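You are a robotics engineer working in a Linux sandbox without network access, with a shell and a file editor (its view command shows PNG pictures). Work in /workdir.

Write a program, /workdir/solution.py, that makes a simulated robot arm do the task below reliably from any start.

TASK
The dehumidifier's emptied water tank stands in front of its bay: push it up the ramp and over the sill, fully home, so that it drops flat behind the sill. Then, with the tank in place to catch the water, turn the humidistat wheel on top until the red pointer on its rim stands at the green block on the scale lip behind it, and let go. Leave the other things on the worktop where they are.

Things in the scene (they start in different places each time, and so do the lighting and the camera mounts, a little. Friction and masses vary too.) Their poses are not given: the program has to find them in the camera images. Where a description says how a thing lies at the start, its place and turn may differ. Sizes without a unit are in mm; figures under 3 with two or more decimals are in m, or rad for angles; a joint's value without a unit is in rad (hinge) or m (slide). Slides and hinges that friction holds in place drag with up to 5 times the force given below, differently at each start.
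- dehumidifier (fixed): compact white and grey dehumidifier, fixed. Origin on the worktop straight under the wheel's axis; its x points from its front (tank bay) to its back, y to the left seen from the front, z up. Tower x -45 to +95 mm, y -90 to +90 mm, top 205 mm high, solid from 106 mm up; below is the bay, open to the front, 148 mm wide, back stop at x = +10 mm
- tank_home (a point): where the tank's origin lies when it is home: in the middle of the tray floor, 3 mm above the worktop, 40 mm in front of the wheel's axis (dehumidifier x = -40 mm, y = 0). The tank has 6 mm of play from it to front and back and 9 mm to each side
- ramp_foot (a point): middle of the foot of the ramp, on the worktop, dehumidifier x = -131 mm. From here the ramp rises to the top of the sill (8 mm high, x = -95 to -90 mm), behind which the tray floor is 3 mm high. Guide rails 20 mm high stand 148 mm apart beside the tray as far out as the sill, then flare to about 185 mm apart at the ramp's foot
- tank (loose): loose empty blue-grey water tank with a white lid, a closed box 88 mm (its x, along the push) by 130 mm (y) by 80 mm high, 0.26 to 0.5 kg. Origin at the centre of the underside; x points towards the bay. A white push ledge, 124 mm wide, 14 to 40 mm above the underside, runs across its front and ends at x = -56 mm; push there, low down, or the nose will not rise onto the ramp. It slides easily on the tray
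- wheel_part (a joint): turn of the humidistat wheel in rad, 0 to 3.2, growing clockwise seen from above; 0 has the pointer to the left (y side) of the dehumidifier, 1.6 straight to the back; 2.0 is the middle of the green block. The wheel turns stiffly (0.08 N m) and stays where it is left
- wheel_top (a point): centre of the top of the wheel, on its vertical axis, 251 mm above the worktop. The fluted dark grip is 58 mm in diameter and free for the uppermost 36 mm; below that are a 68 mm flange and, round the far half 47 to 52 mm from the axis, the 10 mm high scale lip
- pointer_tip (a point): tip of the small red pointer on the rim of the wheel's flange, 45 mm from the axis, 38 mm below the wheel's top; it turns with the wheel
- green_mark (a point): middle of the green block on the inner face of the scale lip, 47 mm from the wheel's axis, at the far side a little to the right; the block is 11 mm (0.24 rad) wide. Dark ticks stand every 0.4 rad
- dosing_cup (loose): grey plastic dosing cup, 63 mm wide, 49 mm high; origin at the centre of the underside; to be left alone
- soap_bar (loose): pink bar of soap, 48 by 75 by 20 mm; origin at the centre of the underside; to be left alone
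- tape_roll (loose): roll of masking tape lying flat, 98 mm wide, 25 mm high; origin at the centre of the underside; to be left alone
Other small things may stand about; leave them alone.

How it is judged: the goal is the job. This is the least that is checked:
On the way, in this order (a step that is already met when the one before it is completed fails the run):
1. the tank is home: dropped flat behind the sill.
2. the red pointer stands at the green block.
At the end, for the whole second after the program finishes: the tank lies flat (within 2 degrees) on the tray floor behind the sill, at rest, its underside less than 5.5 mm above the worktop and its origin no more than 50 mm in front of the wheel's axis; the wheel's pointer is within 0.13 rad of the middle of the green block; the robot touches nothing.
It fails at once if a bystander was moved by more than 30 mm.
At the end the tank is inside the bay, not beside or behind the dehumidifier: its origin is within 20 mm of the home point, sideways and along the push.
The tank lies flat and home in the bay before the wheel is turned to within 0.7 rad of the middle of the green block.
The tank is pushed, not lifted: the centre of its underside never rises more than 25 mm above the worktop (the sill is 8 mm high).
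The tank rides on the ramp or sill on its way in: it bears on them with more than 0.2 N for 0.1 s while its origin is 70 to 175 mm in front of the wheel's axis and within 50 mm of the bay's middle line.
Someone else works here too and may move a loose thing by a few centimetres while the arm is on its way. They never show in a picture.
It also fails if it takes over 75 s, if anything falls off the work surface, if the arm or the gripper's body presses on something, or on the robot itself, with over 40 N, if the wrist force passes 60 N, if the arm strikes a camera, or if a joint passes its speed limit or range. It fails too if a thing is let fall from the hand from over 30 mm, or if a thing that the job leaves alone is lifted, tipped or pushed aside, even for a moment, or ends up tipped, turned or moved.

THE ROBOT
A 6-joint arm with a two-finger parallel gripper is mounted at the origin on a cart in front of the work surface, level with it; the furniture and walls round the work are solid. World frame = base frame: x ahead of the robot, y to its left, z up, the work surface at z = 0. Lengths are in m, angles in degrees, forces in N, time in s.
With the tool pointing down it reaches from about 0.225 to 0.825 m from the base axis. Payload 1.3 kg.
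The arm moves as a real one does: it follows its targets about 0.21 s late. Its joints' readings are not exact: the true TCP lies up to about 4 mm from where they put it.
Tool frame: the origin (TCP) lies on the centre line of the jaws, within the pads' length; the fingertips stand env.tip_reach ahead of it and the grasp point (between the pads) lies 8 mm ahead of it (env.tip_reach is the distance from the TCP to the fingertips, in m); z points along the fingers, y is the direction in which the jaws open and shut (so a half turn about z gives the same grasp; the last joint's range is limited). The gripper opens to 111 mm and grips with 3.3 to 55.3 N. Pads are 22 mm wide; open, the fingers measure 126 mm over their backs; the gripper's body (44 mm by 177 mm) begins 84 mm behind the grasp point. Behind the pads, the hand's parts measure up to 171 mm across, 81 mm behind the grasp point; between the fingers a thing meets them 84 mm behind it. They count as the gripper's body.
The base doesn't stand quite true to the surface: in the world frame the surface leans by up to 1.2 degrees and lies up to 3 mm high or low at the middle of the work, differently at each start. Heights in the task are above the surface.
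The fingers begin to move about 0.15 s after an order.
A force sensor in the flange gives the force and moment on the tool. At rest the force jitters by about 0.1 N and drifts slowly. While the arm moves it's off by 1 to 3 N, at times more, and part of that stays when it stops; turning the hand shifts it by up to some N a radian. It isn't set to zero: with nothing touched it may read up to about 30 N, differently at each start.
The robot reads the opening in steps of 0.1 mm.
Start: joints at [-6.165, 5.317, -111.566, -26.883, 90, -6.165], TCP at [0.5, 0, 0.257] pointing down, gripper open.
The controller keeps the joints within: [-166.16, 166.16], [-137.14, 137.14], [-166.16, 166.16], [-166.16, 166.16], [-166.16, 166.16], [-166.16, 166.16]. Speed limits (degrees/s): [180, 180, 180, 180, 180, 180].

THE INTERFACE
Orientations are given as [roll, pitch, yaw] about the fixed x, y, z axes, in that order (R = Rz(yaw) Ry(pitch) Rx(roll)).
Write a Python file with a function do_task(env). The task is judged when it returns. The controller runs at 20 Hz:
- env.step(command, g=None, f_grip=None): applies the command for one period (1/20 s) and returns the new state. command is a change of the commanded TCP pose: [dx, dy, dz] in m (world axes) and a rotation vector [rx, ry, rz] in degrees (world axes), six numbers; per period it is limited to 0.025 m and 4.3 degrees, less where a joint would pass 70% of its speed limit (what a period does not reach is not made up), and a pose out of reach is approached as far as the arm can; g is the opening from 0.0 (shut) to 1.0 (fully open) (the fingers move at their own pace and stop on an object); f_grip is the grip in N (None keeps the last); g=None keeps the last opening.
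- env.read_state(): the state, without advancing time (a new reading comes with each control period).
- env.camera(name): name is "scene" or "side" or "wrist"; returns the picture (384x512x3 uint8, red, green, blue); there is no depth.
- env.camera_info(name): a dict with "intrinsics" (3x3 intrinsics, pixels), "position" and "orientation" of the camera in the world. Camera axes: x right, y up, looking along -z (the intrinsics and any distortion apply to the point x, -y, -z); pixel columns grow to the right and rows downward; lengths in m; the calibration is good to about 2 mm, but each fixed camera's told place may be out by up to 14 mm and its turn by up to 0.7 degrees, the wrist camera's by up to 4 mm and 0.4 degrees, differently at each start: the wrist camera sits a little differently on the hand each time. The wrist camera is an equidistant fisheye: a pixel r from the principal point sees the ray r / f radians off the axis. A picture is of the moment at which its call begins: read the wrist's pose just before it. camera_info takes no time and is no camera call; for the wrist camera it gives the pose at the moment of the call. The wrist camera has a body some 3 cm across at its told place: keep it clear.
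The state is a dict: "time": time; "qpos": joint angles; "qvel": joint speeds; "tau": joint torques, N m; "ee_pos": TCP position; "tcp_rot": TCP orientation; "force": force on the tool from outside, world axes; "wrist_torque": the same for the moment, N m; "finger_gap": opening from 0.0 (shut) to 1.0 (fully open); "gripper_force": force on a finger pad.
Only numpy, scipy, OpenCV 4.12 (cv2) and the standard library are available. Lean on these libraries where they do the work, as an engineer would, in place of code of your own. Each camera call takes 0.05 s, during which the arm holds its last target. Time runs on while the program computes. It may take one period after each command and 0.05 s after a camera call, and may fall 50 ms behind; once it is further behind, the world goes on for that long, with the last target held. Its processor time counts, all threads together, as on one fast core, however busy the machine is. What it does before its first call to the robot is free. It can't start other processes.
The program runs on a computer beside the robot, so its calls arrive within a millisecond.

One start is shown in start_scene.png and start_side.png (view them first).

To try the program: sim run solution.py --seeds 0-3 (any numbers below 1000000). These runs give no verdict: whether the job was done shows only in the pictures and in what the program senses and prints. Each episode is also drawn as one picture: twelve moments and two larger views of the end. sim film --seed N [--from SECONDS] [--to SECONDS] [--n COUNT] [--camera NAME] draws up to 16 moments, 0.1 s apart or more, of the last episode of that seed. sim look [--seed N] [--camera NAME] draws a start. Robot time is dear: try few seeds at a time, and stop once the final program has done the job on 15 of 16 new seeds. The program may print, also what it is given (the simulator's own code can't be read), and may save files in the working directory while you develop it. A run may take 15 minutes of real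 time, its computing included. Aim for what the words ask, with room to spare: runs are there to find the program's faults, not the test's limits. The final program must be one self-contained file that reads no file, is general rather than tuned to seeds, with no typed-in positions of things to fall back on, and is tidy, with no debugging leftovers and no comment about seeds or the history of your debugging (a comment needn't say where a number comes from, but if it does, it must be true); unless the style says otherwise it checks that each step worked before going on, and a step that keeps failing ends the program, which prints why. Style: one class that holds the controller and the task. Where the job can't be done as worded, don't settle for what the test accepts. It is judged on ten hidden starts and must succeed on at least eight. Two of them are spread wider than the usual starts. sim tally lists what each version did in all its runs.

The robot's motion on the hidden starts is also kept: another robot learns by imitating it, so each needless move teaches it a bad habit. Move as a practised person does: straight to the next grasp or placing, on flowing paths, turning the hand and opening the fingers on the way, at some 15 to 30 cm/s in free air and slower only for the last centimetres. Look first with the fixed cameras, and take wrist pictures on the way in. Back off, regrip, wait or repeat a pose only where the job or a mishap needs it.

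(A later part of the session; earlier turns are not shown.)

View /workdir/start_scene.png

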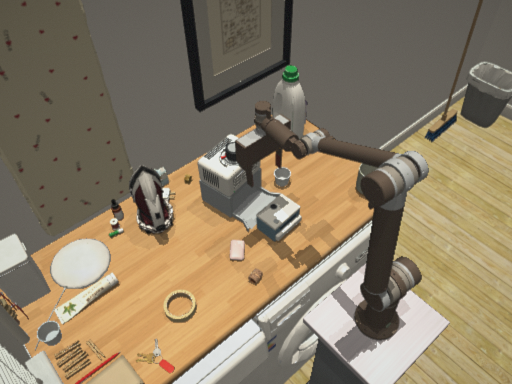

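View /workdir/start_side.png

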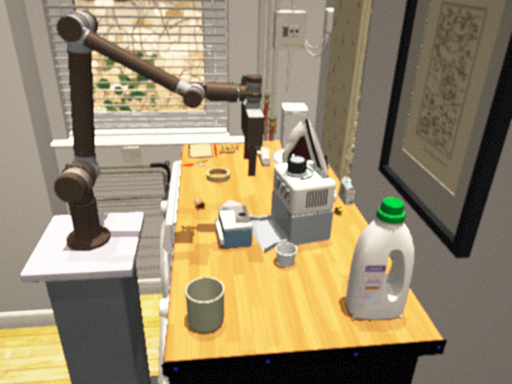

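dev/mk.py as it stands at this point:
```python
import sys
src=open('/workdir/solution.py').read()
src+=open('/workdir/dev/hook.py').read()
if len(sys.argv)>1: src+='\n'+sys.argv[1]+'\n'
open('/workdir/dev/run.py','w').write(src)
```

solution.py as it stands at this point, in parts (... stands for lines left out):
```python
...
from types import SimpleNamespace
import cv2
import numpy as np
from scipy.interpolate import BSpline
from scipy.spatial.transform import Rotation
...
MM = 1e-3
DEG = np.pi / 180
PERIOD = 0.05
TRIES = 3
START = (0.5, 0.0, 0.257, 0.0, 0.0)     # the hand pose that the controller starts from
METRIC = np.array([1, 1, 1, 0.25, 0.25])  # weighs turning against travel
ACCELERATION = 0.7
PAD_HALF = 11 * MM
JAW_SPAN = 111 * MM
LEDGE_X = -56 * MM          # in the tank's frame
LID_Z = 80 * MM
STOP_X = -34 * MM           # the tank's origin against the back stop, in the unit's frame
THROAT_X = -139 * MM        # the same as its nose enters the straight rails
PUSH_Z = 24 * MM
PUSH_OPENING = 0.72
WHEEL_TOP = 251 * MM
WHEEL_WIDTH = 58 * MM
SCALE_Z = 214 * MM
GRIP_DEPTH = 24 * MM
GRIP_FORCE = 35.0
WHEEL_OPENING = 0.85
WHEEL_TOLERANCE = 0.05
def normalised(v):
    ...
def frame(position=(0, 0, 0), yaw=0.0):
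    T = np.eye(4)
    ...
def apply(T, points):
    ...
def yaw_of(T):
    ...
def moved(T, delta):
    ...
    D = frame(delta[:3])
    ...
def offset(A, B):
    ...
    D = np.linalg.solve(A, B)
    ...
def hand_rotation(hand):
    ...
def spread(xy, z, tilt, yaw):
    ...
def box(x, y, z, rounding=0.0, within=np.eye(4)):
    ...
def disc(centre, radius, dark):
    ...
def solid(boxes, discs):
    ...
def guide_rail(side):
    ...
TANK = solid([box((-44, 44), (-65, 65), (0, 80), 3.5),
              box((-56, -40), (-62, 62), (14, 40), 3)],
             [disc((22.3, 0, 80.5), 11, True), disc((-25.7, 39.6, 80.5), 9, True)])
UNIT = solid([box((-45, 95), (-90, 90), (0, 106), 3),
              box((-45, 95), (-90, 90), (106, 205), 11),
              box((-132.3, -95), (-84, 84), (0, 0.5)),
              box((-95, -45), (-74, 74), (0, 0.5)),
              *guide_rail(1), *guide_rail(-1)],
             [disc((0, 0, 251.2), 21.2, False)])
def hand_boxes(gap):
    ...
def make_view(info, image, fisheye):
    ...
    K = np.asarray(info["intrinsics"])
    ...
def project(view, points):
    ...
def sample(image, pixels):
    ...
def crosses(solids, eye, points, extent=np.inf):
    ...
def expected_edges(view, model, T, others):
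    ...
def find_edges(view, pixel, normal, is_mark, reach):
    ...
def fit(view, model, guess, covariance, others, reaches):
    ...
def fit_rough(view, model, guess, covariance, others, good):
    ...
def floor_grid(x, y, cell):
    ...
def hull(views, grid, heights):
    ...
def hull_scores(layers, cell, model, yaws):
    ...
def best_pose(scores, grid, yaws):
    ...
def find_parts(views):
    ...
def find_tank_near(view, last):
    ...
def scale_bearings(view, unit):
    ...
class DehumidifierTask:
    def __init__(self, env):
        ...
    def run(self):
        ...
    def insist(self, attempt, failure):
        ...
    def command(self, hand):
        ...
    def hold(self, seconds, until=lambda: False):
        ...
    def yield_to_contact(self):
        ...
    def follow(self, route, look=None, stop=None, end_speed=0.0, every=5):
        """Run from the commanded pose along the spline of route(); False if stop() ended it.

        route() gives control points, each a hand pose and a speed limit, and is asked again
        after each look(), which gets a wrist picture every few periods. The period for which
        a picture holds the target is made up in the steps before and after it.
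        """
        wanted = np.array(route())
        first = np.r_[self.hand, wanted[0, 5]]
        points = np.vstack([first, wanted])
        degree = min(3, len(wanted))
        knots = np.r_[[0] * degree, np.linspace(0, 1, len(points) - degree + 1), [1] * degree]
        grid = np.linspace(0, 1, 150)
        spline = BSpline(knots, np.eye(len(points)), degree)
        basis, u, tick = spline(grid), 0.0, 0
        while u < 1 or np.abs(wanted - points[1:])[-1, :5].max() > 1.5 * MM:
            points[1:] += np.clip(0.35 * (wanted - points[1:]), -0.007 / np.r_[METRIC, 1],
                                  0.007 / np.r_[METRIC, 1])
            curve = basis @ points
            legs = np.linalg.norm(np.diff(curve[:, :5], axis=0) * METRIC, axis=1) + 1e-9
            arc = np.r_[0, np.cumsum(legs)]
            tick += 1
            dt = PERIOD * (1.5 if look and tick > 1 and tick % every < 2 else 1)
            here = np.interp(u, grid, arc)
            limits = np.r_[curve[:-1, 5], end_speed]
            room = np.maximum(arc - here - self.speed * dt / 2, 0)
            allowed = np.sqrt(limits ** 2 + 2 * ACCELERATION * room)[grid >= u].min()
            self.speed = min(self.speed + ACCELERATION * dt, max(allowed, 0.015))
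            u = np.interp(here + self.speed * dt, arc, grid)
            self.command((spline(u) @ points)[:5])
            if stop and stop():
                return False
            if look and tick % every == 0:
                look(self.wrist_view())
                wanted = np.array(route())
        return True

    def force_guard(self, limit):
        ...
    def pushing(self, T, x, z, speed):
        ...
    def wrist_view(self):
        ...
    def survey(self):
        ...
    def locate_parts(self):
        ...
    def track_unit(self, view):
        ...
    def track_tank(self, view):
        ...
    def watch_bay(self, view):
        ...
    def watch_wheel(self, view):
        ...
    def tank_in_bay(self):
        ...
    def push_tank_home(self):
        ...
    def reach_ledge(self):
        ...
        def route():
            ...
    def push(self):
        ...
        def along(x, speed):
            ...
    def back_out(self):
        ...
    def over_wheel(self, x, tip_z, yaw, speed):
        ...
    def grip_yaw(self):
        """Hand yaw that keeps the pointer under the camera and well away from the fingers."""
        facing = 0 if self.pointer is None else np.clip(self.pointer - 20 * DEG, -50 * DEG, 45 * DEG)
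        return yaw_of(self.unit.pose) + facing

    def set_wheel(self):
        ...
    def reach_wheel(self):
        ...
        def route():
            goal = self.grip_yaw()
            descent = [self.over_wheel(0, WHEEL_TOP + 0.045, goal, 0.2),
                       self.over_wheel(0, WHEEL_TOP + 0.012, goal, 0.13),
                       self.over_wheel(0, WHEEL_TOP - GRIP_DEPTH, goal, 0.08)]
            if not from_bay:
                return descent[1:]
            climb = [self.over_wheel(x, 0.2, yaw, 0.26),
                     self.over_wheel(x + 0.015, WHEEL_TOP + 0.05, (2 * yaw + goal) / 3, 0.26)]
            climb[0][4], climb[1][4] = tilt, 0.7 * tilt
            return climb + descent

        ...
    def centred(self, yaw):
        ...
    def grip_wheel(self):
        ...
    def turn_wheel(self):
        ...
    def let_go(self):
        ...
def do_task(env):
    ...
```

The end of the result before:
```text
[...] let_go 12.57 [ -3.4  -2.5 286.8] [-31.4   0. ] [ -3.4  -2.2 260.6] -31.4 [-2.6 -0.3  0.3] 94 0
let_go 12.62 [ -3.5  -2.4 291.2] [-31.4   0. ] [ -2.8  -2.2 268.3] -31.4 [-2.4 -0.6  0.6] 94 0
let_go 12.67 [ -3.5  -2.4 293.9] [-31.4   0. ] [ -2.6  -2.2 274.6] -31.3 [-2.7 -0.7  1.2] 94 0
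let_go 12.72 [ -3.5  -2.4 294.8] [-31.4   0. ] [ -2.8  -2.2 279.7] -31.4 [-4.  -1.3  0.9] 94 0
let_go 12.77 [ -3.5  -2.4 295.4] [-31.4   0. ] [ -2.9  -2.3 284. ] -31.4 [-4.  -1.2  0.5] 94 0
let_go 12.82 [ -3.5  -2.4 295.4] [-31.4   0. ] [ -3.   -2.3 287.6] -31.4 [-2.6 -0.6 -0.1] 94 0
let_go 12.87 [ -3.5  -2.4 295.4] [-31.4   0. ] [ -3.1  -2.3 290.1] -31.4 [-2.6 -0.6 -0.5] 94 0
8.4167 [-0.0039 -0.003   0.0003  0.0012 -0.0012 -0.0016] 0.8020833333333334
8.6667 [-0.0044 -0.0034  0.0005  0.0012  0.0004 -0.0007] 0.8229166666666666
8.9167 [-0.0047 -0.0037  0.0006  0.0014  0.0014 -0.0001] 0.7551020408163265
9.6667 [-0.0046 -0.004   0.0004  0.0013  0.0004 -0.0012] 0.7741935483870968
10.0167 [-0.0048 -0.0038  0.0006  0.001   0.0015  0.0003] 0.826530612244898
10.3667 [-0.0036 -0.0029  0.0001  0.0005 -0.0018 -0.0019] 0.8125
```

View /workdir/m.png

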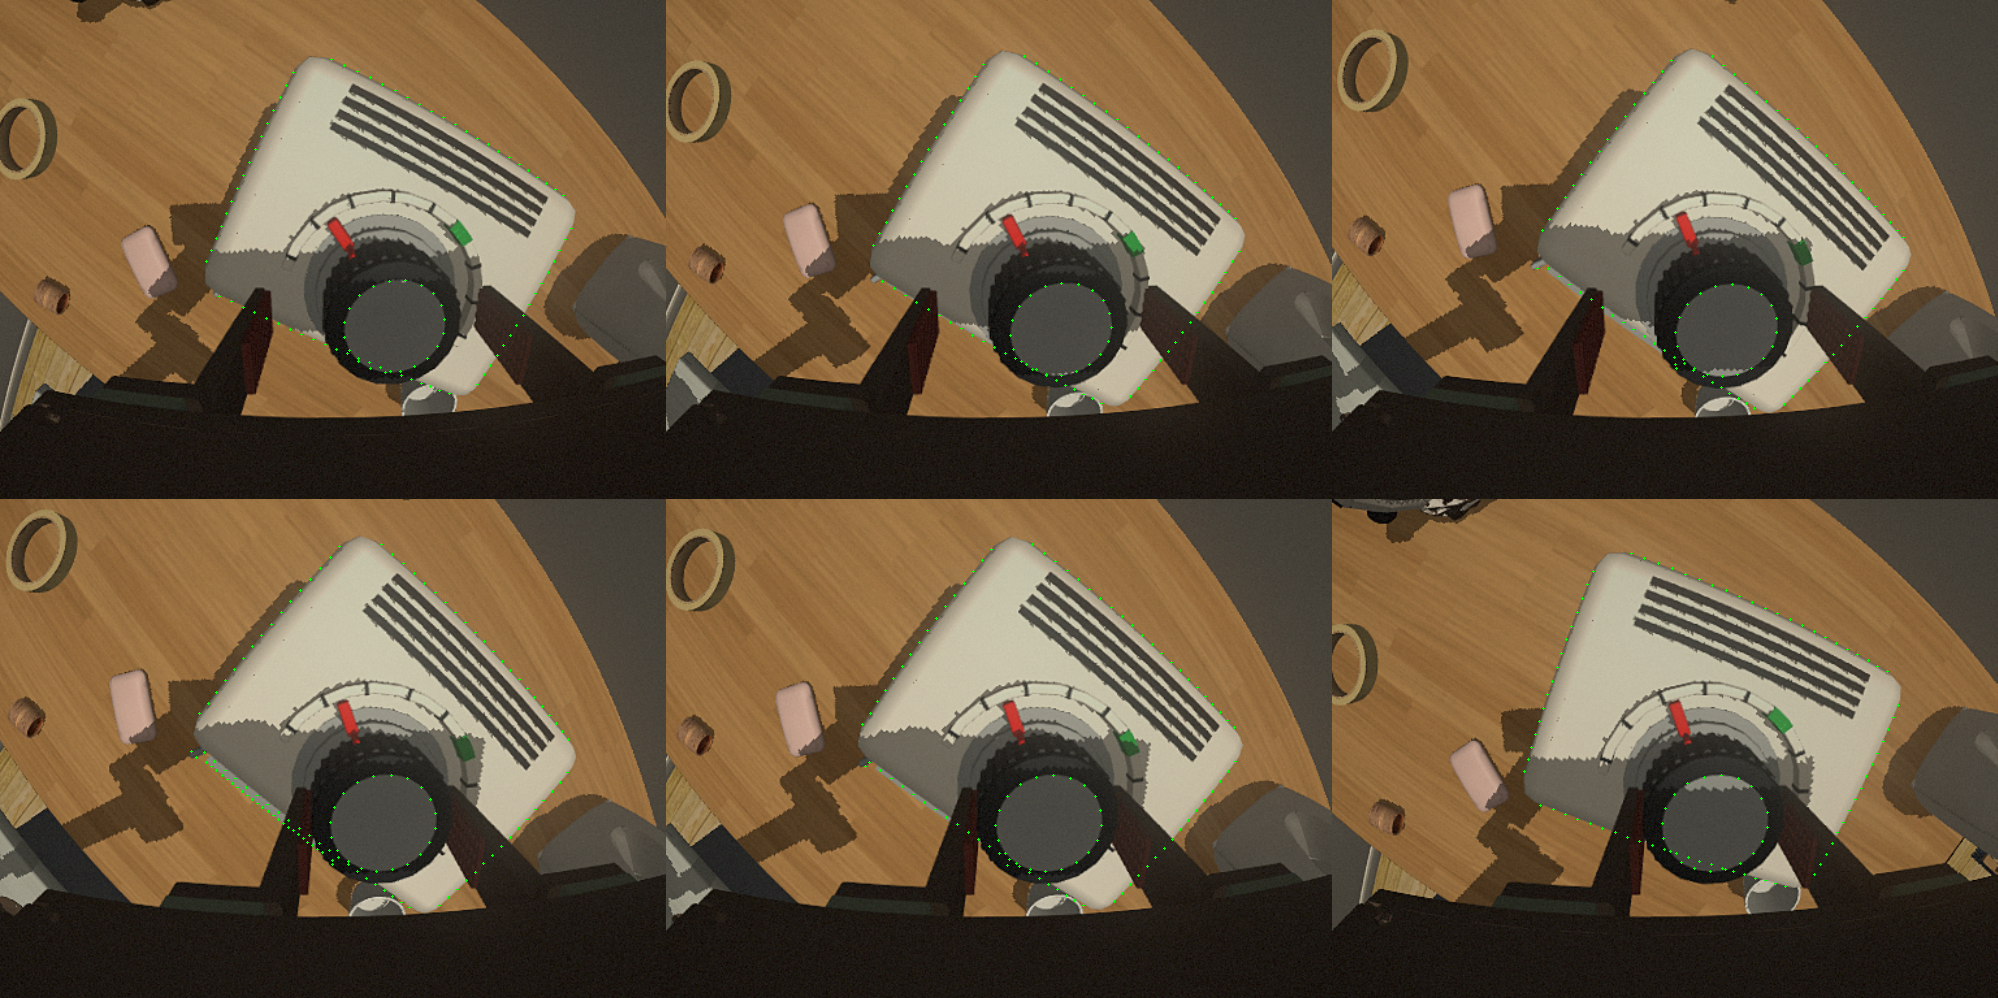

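```bash
cd /workdir; python3 - <<'E'
s=open('solution.py').read()
s=s.replace('''np.abs(wanted - points[1:])[-1, :5].max() > 1.5 * MM''','''np.linalg.norm((wanted[-1] - points[-1])[:5] * METRIC) > 2 * MM''')
s=s.replace('''        """Hand yaw that keeps the pointer under the camera and well away from the fingers."""
        facing = 0 if self.pointer is None else np.clip(self.pointer - 20 * DEG, -50 * DEG, 45 * DEG)
        return yaw_of(self.unit.pose) + facing
''','''        """Hand yaw wound up for a clockwise turn, unless that would hide the pointer."""
        facing = 35 * DEG
        if self.pointer is not None:
            facing = np.clip(facing, self.pointer - 55 * DEG, self.pointer + 20 * DEG)
        return yaw_of(self.unit.pose) + facing
''')
s=s.replace('''self.over_wheel(x, 0.2, yaw, 0.26),''','''self.over_wheel(x, 0.2, (3 * yaw + goal) / 4, 0.26),''').replace('(2 * yaw + goal) / 3','(yaw + 3 * goal) / 4')
open('solution.py','w').write(s)
E
python3 dev/mk.py "ONLY='reach_ledge'"; sim run dev/run.py --seeds 4-23 | grep -E "seed .*:|locate|reach_l|pkl"
```

```text
seed 4: ran (3.58 s, 0.12 s of it while the program computed)
    locate_parts t= 0.28 F= 0.0 tank -192 -4 -5 unit [705.1 -71.   -1.3] -10.8 shares 1.00 0.97 
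    reach_ledge  t= 2.27 F= 3.9 tank -192 -4 -5 minshare 0.84 q3 -149 dz -0.5 
    /workdir/data/r_443820096.pkl
seed 5: ran (3.63 s, 0.12 s of it while the program computed)
    locate_parts t= 0.28 F= 0.0 tank -198 -5 -6 unit [687.1 -84.   -2.9] -6.1 shares 0.95 0.92 
    reach_ledge  t= 2.33 F= 3.4 tank -198 -5 -6 minshare 0.85 q3 -151 dz -0.7 
    /workdir/data/r_443821404.pkl
seed 6: ran (3.72 s, 0.12 s of it while the program computed)
    locate_parts t= 0.27 F= 0.0 tank -189 3 -3 unit [ 656.2 -150.3    1. ] -3.4 shares 0.96 0.87 
    reach_ledge  t= 2.42 F= 3.4 tank -189 3 -2 minshare 0.78 q3 -151 dz -0.4 
    /workdir/data/r_443764147.pkl
seed 7: ran (3.83 s, 0.12 s of it while the program computed)
    locate_parts t= 0.28 F= 0.0 tank -196 10 5 unit [619.   54.1   2.8] -7.5 shares 0.77 1.00 
    reach_ledge  t= 2.52 F= 2.7 tank -195 10 5 minshare 0.90 q3 -155 dz 0.1 
    /workdir/data/r_443935018.pkl
seed 8: ran (3.58 s, 0.12 s of it while the program computed)
    locate_parts t= 0.28 F= 0.0 tank -190 -3 -2 unit [657.8  53.1  -0.1] 6.5 shares 0.98 1.00 
    reach_ledge  t= 2.27 F= 2.3 tank -189 -3 -2 minshare 0.84 q3 -153 dz -0.5 
    /workdir/data/r_445537278.pkl
seed 9: ran (3.73 s, 0.12 s of it while the program computed)
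    locate_parts t= 0.28 F= 0.0 tank -192 13 5 unit [672.  -91.7   0.1] 6.6 shares 0.94 1.00 
    reach_ledge  t= 2.42 F= 4.1 tank -192 13 6 minshare 0.78 q3 -150 dz -0.7 
    /workdir/data/r_445668901.pkl
seed 10: ran (3.93 s, 0.13 s of it while the program computed)
    locate_parts t= 0.28 F= 0.0 tank -193 -13 5 unit [ 619.  -187.3   -2.2] -9.2 shares 0.97 0.96 
    reach_ledge  t= 2.63 F= 2.7 tank -193 -12 5 minshare 0.94 q3 -153 dz -0.0 
    /workdir/data/r_444798194.pkl
seed 11: ran (3.68 s, 0.12 s of it while the program computed)
    locate_parts t= 0.28 F= 0.0 tank -197 13 -5 unit [637.8 -53.2  -2.5] -12.5 shares 0.98 1.00 
    reach_ledge  t= 2.38 F= 2.5 tank -195 12 -5 minshare 0.99 q3 -154 dz -0.3 
    /workdir/data/r_445266340.pkl
seed 12: ran (3.94 s, 0.14 s of it while the program computed)
    locate_parts t= 0.29 F= 0.0 tank -197 -7 -5 unit [633.2 119.1   4.1] -8.6 shares 0.75 1.00 
    reach_ledge  t= 2.64 F= 2.7 tank -195 -10 -5 minshare 0.89 q3 -151 dz -0.3 
    /workdir/data/r_445788493.pkl
seed 13: ran (3.68 s, 0.12 s of it while the program computed)
    locate_parts t= 0.28 F= 0.0 tank -198 13 -7 unit [637.1   7.6   0.8] -6.7 shares 0.97 1.00 
    reach_ledge  t= 2.38 F= 3.2 tank -199 13 -7 minshare 0.97 q3 -154 dz 1.0 
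    /workdir/data/r_446304538.pkl
seed 14: ran (3.73 s, 0.12 s of it while the program computed)
    locate_parts t= 0.28 F= 0.0 tank -193 1 3 unit [646.5 -63.3   2.6] 8.4 shares 0.94 1.00 
    reach_ledge  t= 2.42 F= 2.6 tank -193 1 3 minshare 0.95 q3 -152 dz 0.1 
    /workdir/data/r_446454891.pkl
seed 15: ran (3.73 s, 0.12 s of it while the program computed)
    locate_parts t= 0.28 F= 0.0 tank -193 -11 -2 unit [637.9  36.2  -0.1] -12.0 shares 0.95 1.00 
    reach_ledge  t= 2.42 F= 3.4 tank -190 -13 -2 minshare 0.75 q3 -153 dz -1.0 
    /workdir/data/r_447479388.pkl
seed 16: ran (3.58 s, 0.12 s of it while the program computed)
    locate_parts t= 0.28 F= 0.0 tank -193 -14 5 unit [668.6 -43.3   4.2] -4.4 shares 0.99 0.97 
    reach_ledge  t= 2.27 F= 2.4 tank -192 -14 5 minshare 0.85 q3 -152 dz -0.6 
    /workdir/data/r_446897984.pkl
seed 17: ran (3.93 s, 0.12 s of it while the program computed)
    locate_parts t= 0.28 F= 0.0 tank -197 -5 2 unit [ 630.  -176.9   -1.3] -4.2 shares 0.94 1.00 
    reach_ledge  t= 2.62 F= 2.4 tank -197 -5 2 minshare 0.93 q3 -152 dz 1.5 
    /workdir/data/r_447257670.pkl
seed 18: ran (3.73 s, 0.12 s of it while the program computed)
    locate_parts t= 0.28 F= 0.0 tank -189 2 1 unit [657.4  61.2   5.7] -11.2 shares 0.96 1.00 
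    reach_ledge  t= 2.42 F= 2.2 tank -189 1 1 minshare 0.98 q3 -150 dz -0.2 
    /workdir/data/r_447974329.pkl
seed 19: ran (3.87 s, 0.12 s of it while the program computed)
    locate_parts t= 0.27 F= 0.0 tank -196 7 1 unit [677.2  97.6   3.2] -11.8 shares 0.81 1.00 
    reach_ledge  t= 2.57 F= 3.0 tank -194 4 0 minshare 0.88 q3 -148 dz -1.1 
    /workdir/data/r_448555233.pkl
seed 20: ran (3.68 s, 0.12 s of it while the program computed)
    locate_parts t= 0.28 F= 0.0 tank -195 -12 6 unit [632.3  21.3   2. ] 0.1 shares 0.97 1.00 
    reach_ledge  t= 2.38 F= 3.3 tank -194 -13 7 minshare 0.98 q3 -155 dz 0.7 
    /workdir/data/r_448183142.pkl
seed 21: ran (3.63 s, 0.13 s of it while the program computed)
    locate_parts t= 0.28 F= 0.0 tank -193 15 -6 unit [643.6 -58.6   2.5] -10.8 shares 0.99 0.98 
    reach_ledge  t= 2.33 F= 2.3 tank -193 14 -5 minshare 0.90 q3 -153 dz -0.4 
    /workdir/data/r_448446299.pkl
seed 22: ran (3.63 s, 0.13 s of it while the program computed)
    locate_parts t= 0.28 F= 0.0 tank -194 14 4 unit [690.3 -61.3  -1.8] 3.6 shares 0.99 0.97 
    reach_ledge  t= 2.33 F= 2.6 tank -194 15 5 minshare 0.82 q3 -150 dz -1.3 
    /workdir/data/r_448990639.pkl
seed 23: ran (3.68 s, 0.13 s of it while the program computed)
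    locate_parts t= 0.28 F= 0.0 tank -193 10 -4 unit [635.2 -15.4   5.9] -10.5 shares 0.96 1.00 
    reach_ledge  t= 2.38 F= 3.3 tank -192 10 -4 minshare 0.96 q3 -154 dz 0.0 
    /workdir/data/r_449037273.pkl
seed 4 drawn, picture: /workdir/pics/film_49_4.png
seed 5 drawn, picture: /workdir/pics/film_49_5.png
seed 6 drawn, picture: /workdir/pics/film_49_6.png
seed 7 drawn, picture: /workdir/pics/film_49_7.png
seed 8 drawn, picture: /workdir/pics/film_49_8.png
seed 9 drawn, picture: /workdir/pics/film_49_9.png
seed 10 drawn, picture: /workdir/pics/film_49_10.png
seed 11 drawn, picture: /workdir/pics/film_49_11.png
seed 12 drawn, picture: /workdir/pics/film_49_12.png
seed 13 drawn, picture: /workdir/pics/film_49_13.png
seed 14 drawn, picture: /workdir/pics/film_49_14.png
seed 15 drawn, picture: /workdir/pics/film_49_15.png
seed 16 drawn, picture: /workdir/pics/film_49_16.png
seed 17 drawn, picture: /workdir/pics/film_49_17.png
seed 18 drawn, picture: /workdir/pics/film_49_18.png
seed 19 drawn, picture: /workdir/pics/film_49_19.png
seed 20 drawn, picture: /workdir/pics/film_49_20.png
seed 21 drawn, picture: /workdir/pics/film_49_21.png
seed 22 drawn, picture: /workdir/pics/film_49_22.png
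seed 23 drawn, picture: /workdir/pics/film_49_23.png
```

```bash
cd /workdir; python3 -c "
import pickle,numpy as np,cv2,glob
from solution import *
o=[]
for f in sorted(glob.glob('data/r_*.pkl')):
  L,PIC,U,T=pickle.load(open(f,'rb'))
  P=[p for p in PIC if p[1]=='wrist' and p[0] in('locate_parts','reach_ledge')]
  g=floor_grid((.25,.7),(-.4,.45),.002)[::-1,::-1].transpose(1,0,2)+[0,0,.02]
  W=[np.nan_to_num(sample(v.warmth,project(v,g))) for v in [make_view(p[3],p[4],True) for p in (P[0],P[-4],P[-1])]]
  o.append(np.clip(np.dstack(W)*500+30,0,255).astype(np.uint8))
cv2.imwrite('m.png',np.vstack([np.hstack(o[4*i:4*i+4]) for i in range(6)]))"
```

View /workdir/m.png

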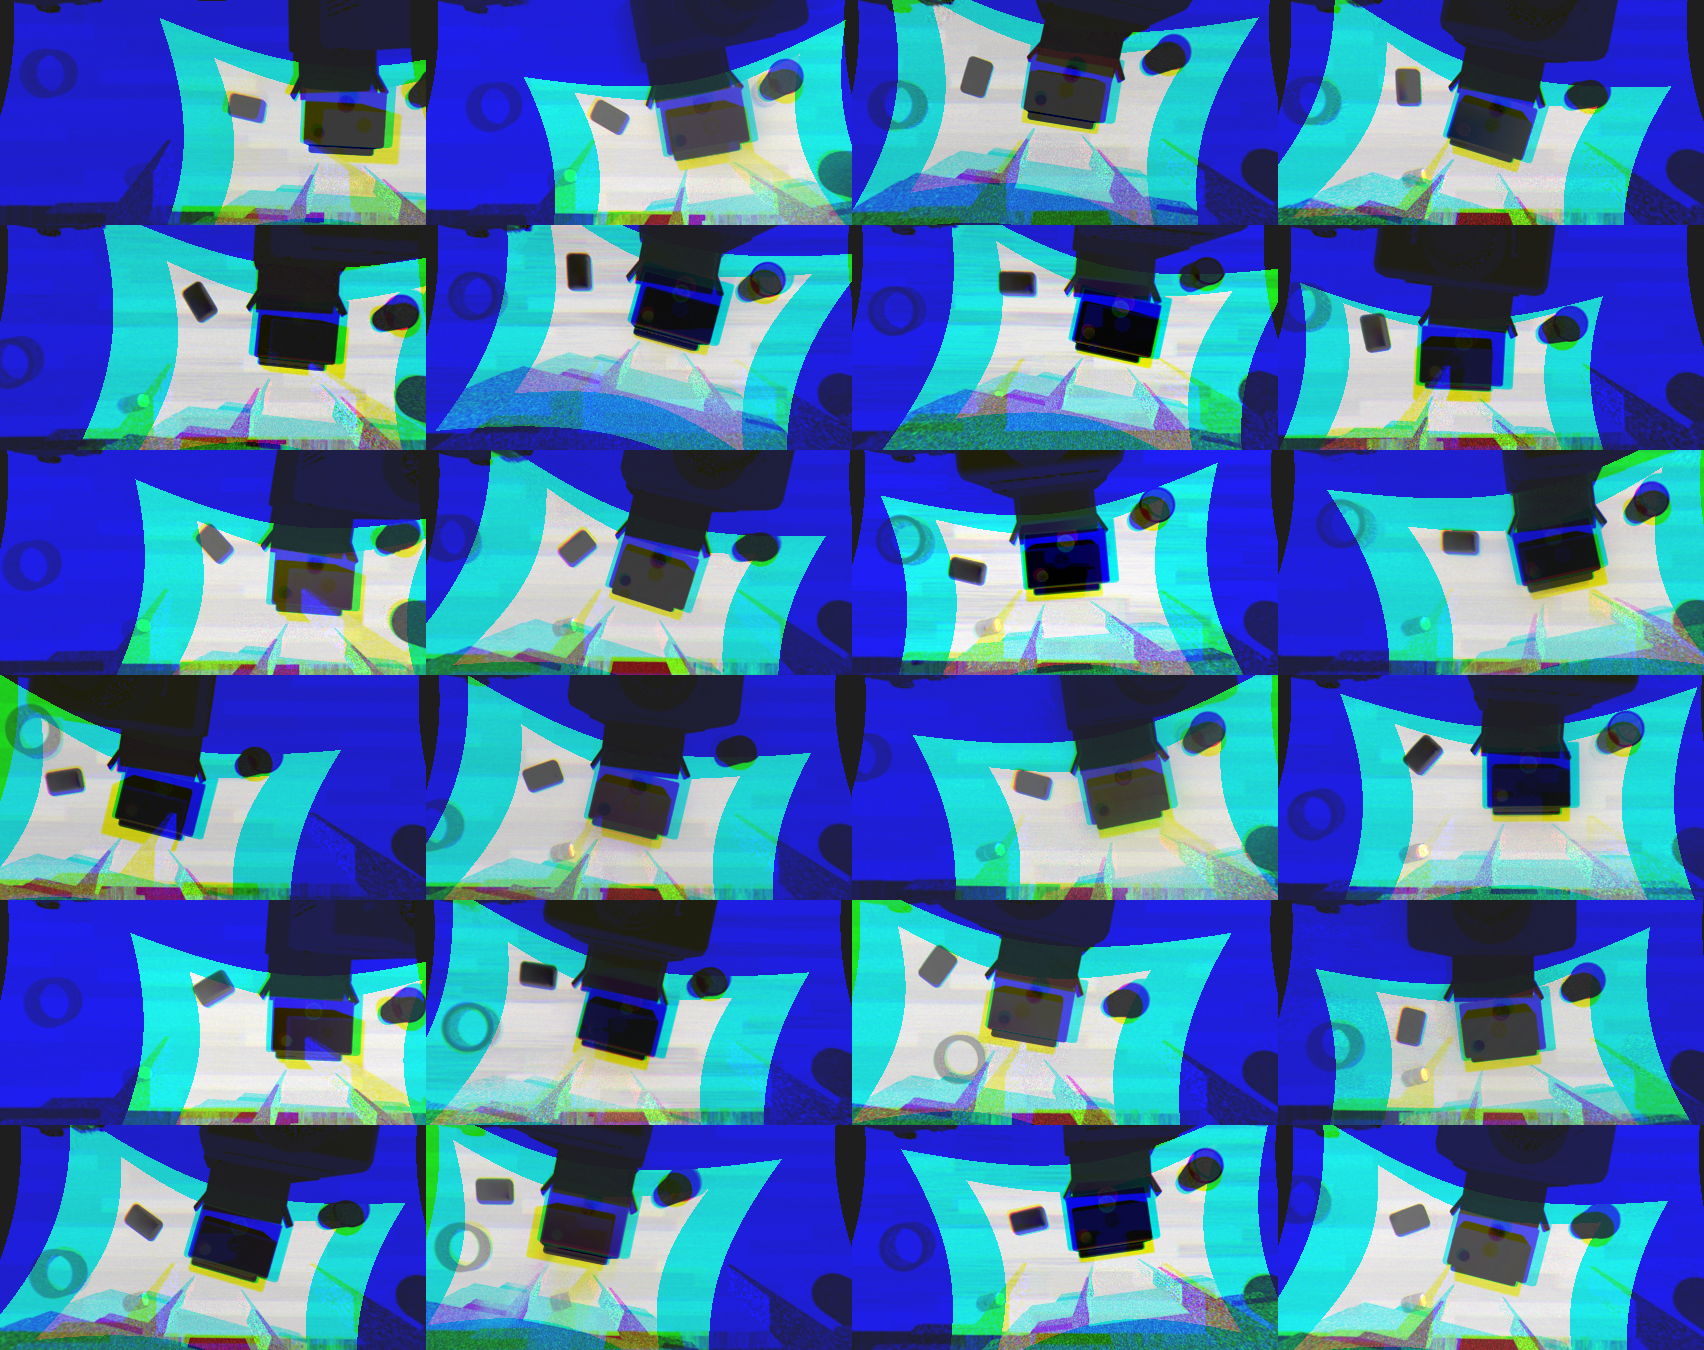

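```bash
cd /workdir; cat > dev/weak.py <<'E'
import pickle,numpy as np,cv2,glob,sys; sys.path.insert(0,'.')
from solution import *
W=[]
for f in sorted(glob.glob(sys.argv[1])):
  L,PIC,U,T=pickle.load(open(f,'rb'))
  cur={}
  class E:
    tip_reach=.019
    read_state=lambda s:cur['wrist'][2]; camera_info=lambda s,n:cur[n][3]; camera=lambda s,n:cur[n][4]
  for p in PIC[:3]: cur[p[1]]=p
  t=DehumidifierTask(E()); t.locate_parts(); rows=[]
  for p in PIC[2:]:
    if p[0] not in('locate_parts','reach_ledge'): break
    cur['wrist']=p; v=t.wrist_view(); t.watch_bay(v)
    rows.append((t.tank.share,t.unit.share,v,p[4],t.tank.pose.copy(),t.unit.pose.copy()))
  print(f,[round(r[0],2) for r in rows],[round(r[1],2) for r in rows])
  W.append((min(rows,key=lambda r:r[0]),rows[0]))
o=[]
for r in sorted([w[0] for w in W],key=lambda r:r[0])[:4]+sorted([w[1] for w in W],key=lambda r:r[1])[:2]:
  v=r[2];im=cv2.resize((255*(r[3][...,::-1]/255)**.7).astype(np.uint8),None,fx=1.9,fy=1.9)[:600]
  for M,A,B in((TANK,r[4],(UNIT.boxes,r[5])),(UNIT,r[5],(TANK.boxes,r[4]))):
    pt,px,n,m=expected_edges(v,M,A,[B])
    if len(pt)==0: continue
    e,ok=find_edges(v,px,n,m,3)
    for q,g in zip(px,ok&(abs(e)<2)): cv2.circle(im,tuple(int(round(x)) for x in q*1.9+.45),2,(0,255,0) if g else (0,0,255),-1)
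  o.append(im)
cv2.imwrite('m.png',np.vstack([np.hstack(o[i:i+2]) for i in(0,2,4)]))
E
python3 dev/weak.py 'data/r_*.pkl'
```

View /workdir/m.png

```text
data/r_436375376.pkl [1.0, 1.0, 1.0, 1.0, 1.0, 0.97, 0.99, 0.99, 0.98, 0.97, 0.96] [0.93, 0.93, 0.95, 0.99, 1.0, 1.0, 1.0, 1.0, 1.0, 1.0, 1.0]
data/r_436498164.pkl [1.0, 1.0, 1.0, 0.97, 1.0, 1.0, 1.0, 0.98, 0.99, 0.97] [0.92, 0.91, 0.93, 0.91, 1.0, 1.0, 1.0, 1.0, 1.0, 1.0]
data/r_436551520.pkl [1.0, 1.0, 1.0, 1.0, 1.0, 1.0, 0.99, 0.98, 0.95] [1.0, 1.0, 1.0, 1.0, 1.0, 1.0, 1.0, 1.0, 1.0]
data/r_437836427.pkl [1.0, 1.0, 1.0, 1.0, 1.0, 1.0, 0.98, 0.99, 0.99] [0.95, 0.96, 0.99, 1.0, 0.98, 1.0, 1.0, 1.0, 1.0]
data/r_443764147.pkl [0.87, 0.91, 0.95, 0.94, 0.78, 0.84, 0.85, 0.85, 0.85] [0.96, 0.97, 0.99, 1.0, 1.0, 1.0, 1.0, 0.92, 0.92]
data/r_443820096.pkl [0.97, 0.94, 1.0, 0.98, 0.84, 0.88, 0.9, 0.88, 0.89] [1.0, 1.0, 1.0, 1.0, 1.0, 1.0, 1.0, 1.0, 1.0]
data/r_443821404.pkl [0.92, 0.91, 0.92, 0.92, 0.86, 0.85, 0.88, 0.87, 0.87] [0.95, 0.95, 0.99, 1.0, 0.98, 1.0, 1.0, 1.0, 1.0]
data/r_443935018.pkl [1.0, 1.0, 1.0, 1.0, 0.99, 0.91, 0.96, 0.98, 0.9, 0.93] [0.77, 0.77, 0.96, 1.0, 1.0, 1.0, 1.0, 1.0, 1.0, 1.0]
data/r_444798194.pkl [0.96, 0.94, 1.0, 1.0, 1.0, 1.0, 1.0, 1.0, 0.98, 1.0] [0.97, 0.96, 0.98, 1.0, 1.0, 0.98, 1.0, 1.0, 1.0, 1.0]
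data/r_445266340.pkl [1.0, 1.0, 1.0, 1.0, 1.0, 0.99, 0.99, 1.0, 0.99] [0.98, 0.98, 0.99, 0.99, 1.0, 0.96, 1.0, 1.0, 1.0]
data/r_445537278.pkl [1.0, 1.0, 0.99, 0.94, 0.84, 0.87, 0.89, 0.87, 0.91] [0.98, 0.98, 1.0, 1.0, 1.0, 1.0, 1.0, 1.0, 1.0]
data/r_445668901.pkl [1.0, 1.0, 1.0, 0.86, 0.77, 0.86, 0.85, 0.86, 0.85] [0.94, 0.95, 0.96, 1.0, 1.0, 1.0, 1.0, 1.0, 1.0]
data/r_445788493.pkl [1.0, 1.0, 1.0, 0.98, 0.99, 0.92, 0.92, 0.89, 0.92, 0.94] [0.75, 0.75, 0.94, 0.99, 1.0, 1.0, 1.0, 1.0, 1.0, 1.0]
data/r_446304538.pkl [1.0, 1.0, 1.0, 0.99, 0.98, 1.0, 1.0, 1.0, 0.95] [0.97, 0.97, 1.0, 1.0, 0.98, 0.97, 0.85, 0.85, 0.85]
data/r_446454891.pkl [1.0, 1.0, 1.0, 0.97, 0.95, 1.0, 0.98, 0.99, 0.98] [0.94, 0.96, 0.98, 1.0, 0.98, 1.0, 1.0, 1.0, 1.0]
data/r_446897984.pkl [0.97, 0.97, 0.98, 0.98, 0.85, 0.88, 0.89, 0.88, 0.9] [0.99, 0.99, 1.0, 1.0, 1.0, 1.0, 1.0, 1.0, 1.0]
data/r_447257670.pkl [1.0, 1.0, 1.0, 0.99, 1.0, 1.0, 0.95, 0.98, 0.99, 0.99] [0.94, 0.94, 0.97, 1.0, 1.0, 0.97, 1.0, 0.92, 0.92, 0.92]
data/r_447479388.pkl [1.0, 1.0, 1.0, 0.96, 0.78, 0.75, 0.83, 0.84, 0.85] [0.95, 0.96, 0.99, 1.0, 0.97, 1.0, 1.0, 1.0, 1.0]
data/r_447974329.pkl [1.0, 1.0, 1.0, 1.0, 1.0, 1.0, 0.98, 0.98, 0.99] [0.97, 0.97, 0.97, 1.0, 1.0, 1.0, 1.0, 1.0, 1.0]
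data/r_448183142.pkl [1.0, 1.0, 1.0, 1.0, 0.99, 0.99, 1.0, 1.0, 1.0] [0.97, 0.96, 1.0, 1.0, 1.0, 1.0, 1.0, 1.0, 1.0]
data/r_448446299.pkl [0.98, 1.0, 1.0, 1.0, 0.95, 0.96, 0.93, 0.94, 0.9] [0.99, 0.99, 1.0, 1.0, 0.97, 1.0, 1.0, 1.0, 1.0]
data/r_448555233.pkl [1.0, 1.0, 0.98, 0.99, 0.88, 0.93, 0.99, 0.99, 0.99, 0.98] [0.81, 0.85, 0.92, 0.99, 1.0, 1.0, 1.0, 1.0, 1.0, 1.0]
data/r_448990639.pkl [0.97, 0.98, 0.85, 0.94, 0.82, 0.89, 0.86, 0.87, 0.89] [0.99, 0.99, 1.0, 1.0, 1.0, 1.0, 1.0, 1.0, 1.0]
data/r_449037273.pkl [1.0, 1.0, 1.0, 1.0, 0.99, 0.99, 0.98, 0.96, 0.96] [0.96, 0.96, 1.0, 1.0, 1.0, 1.0, 1.0, 1.0, 1.0]
```

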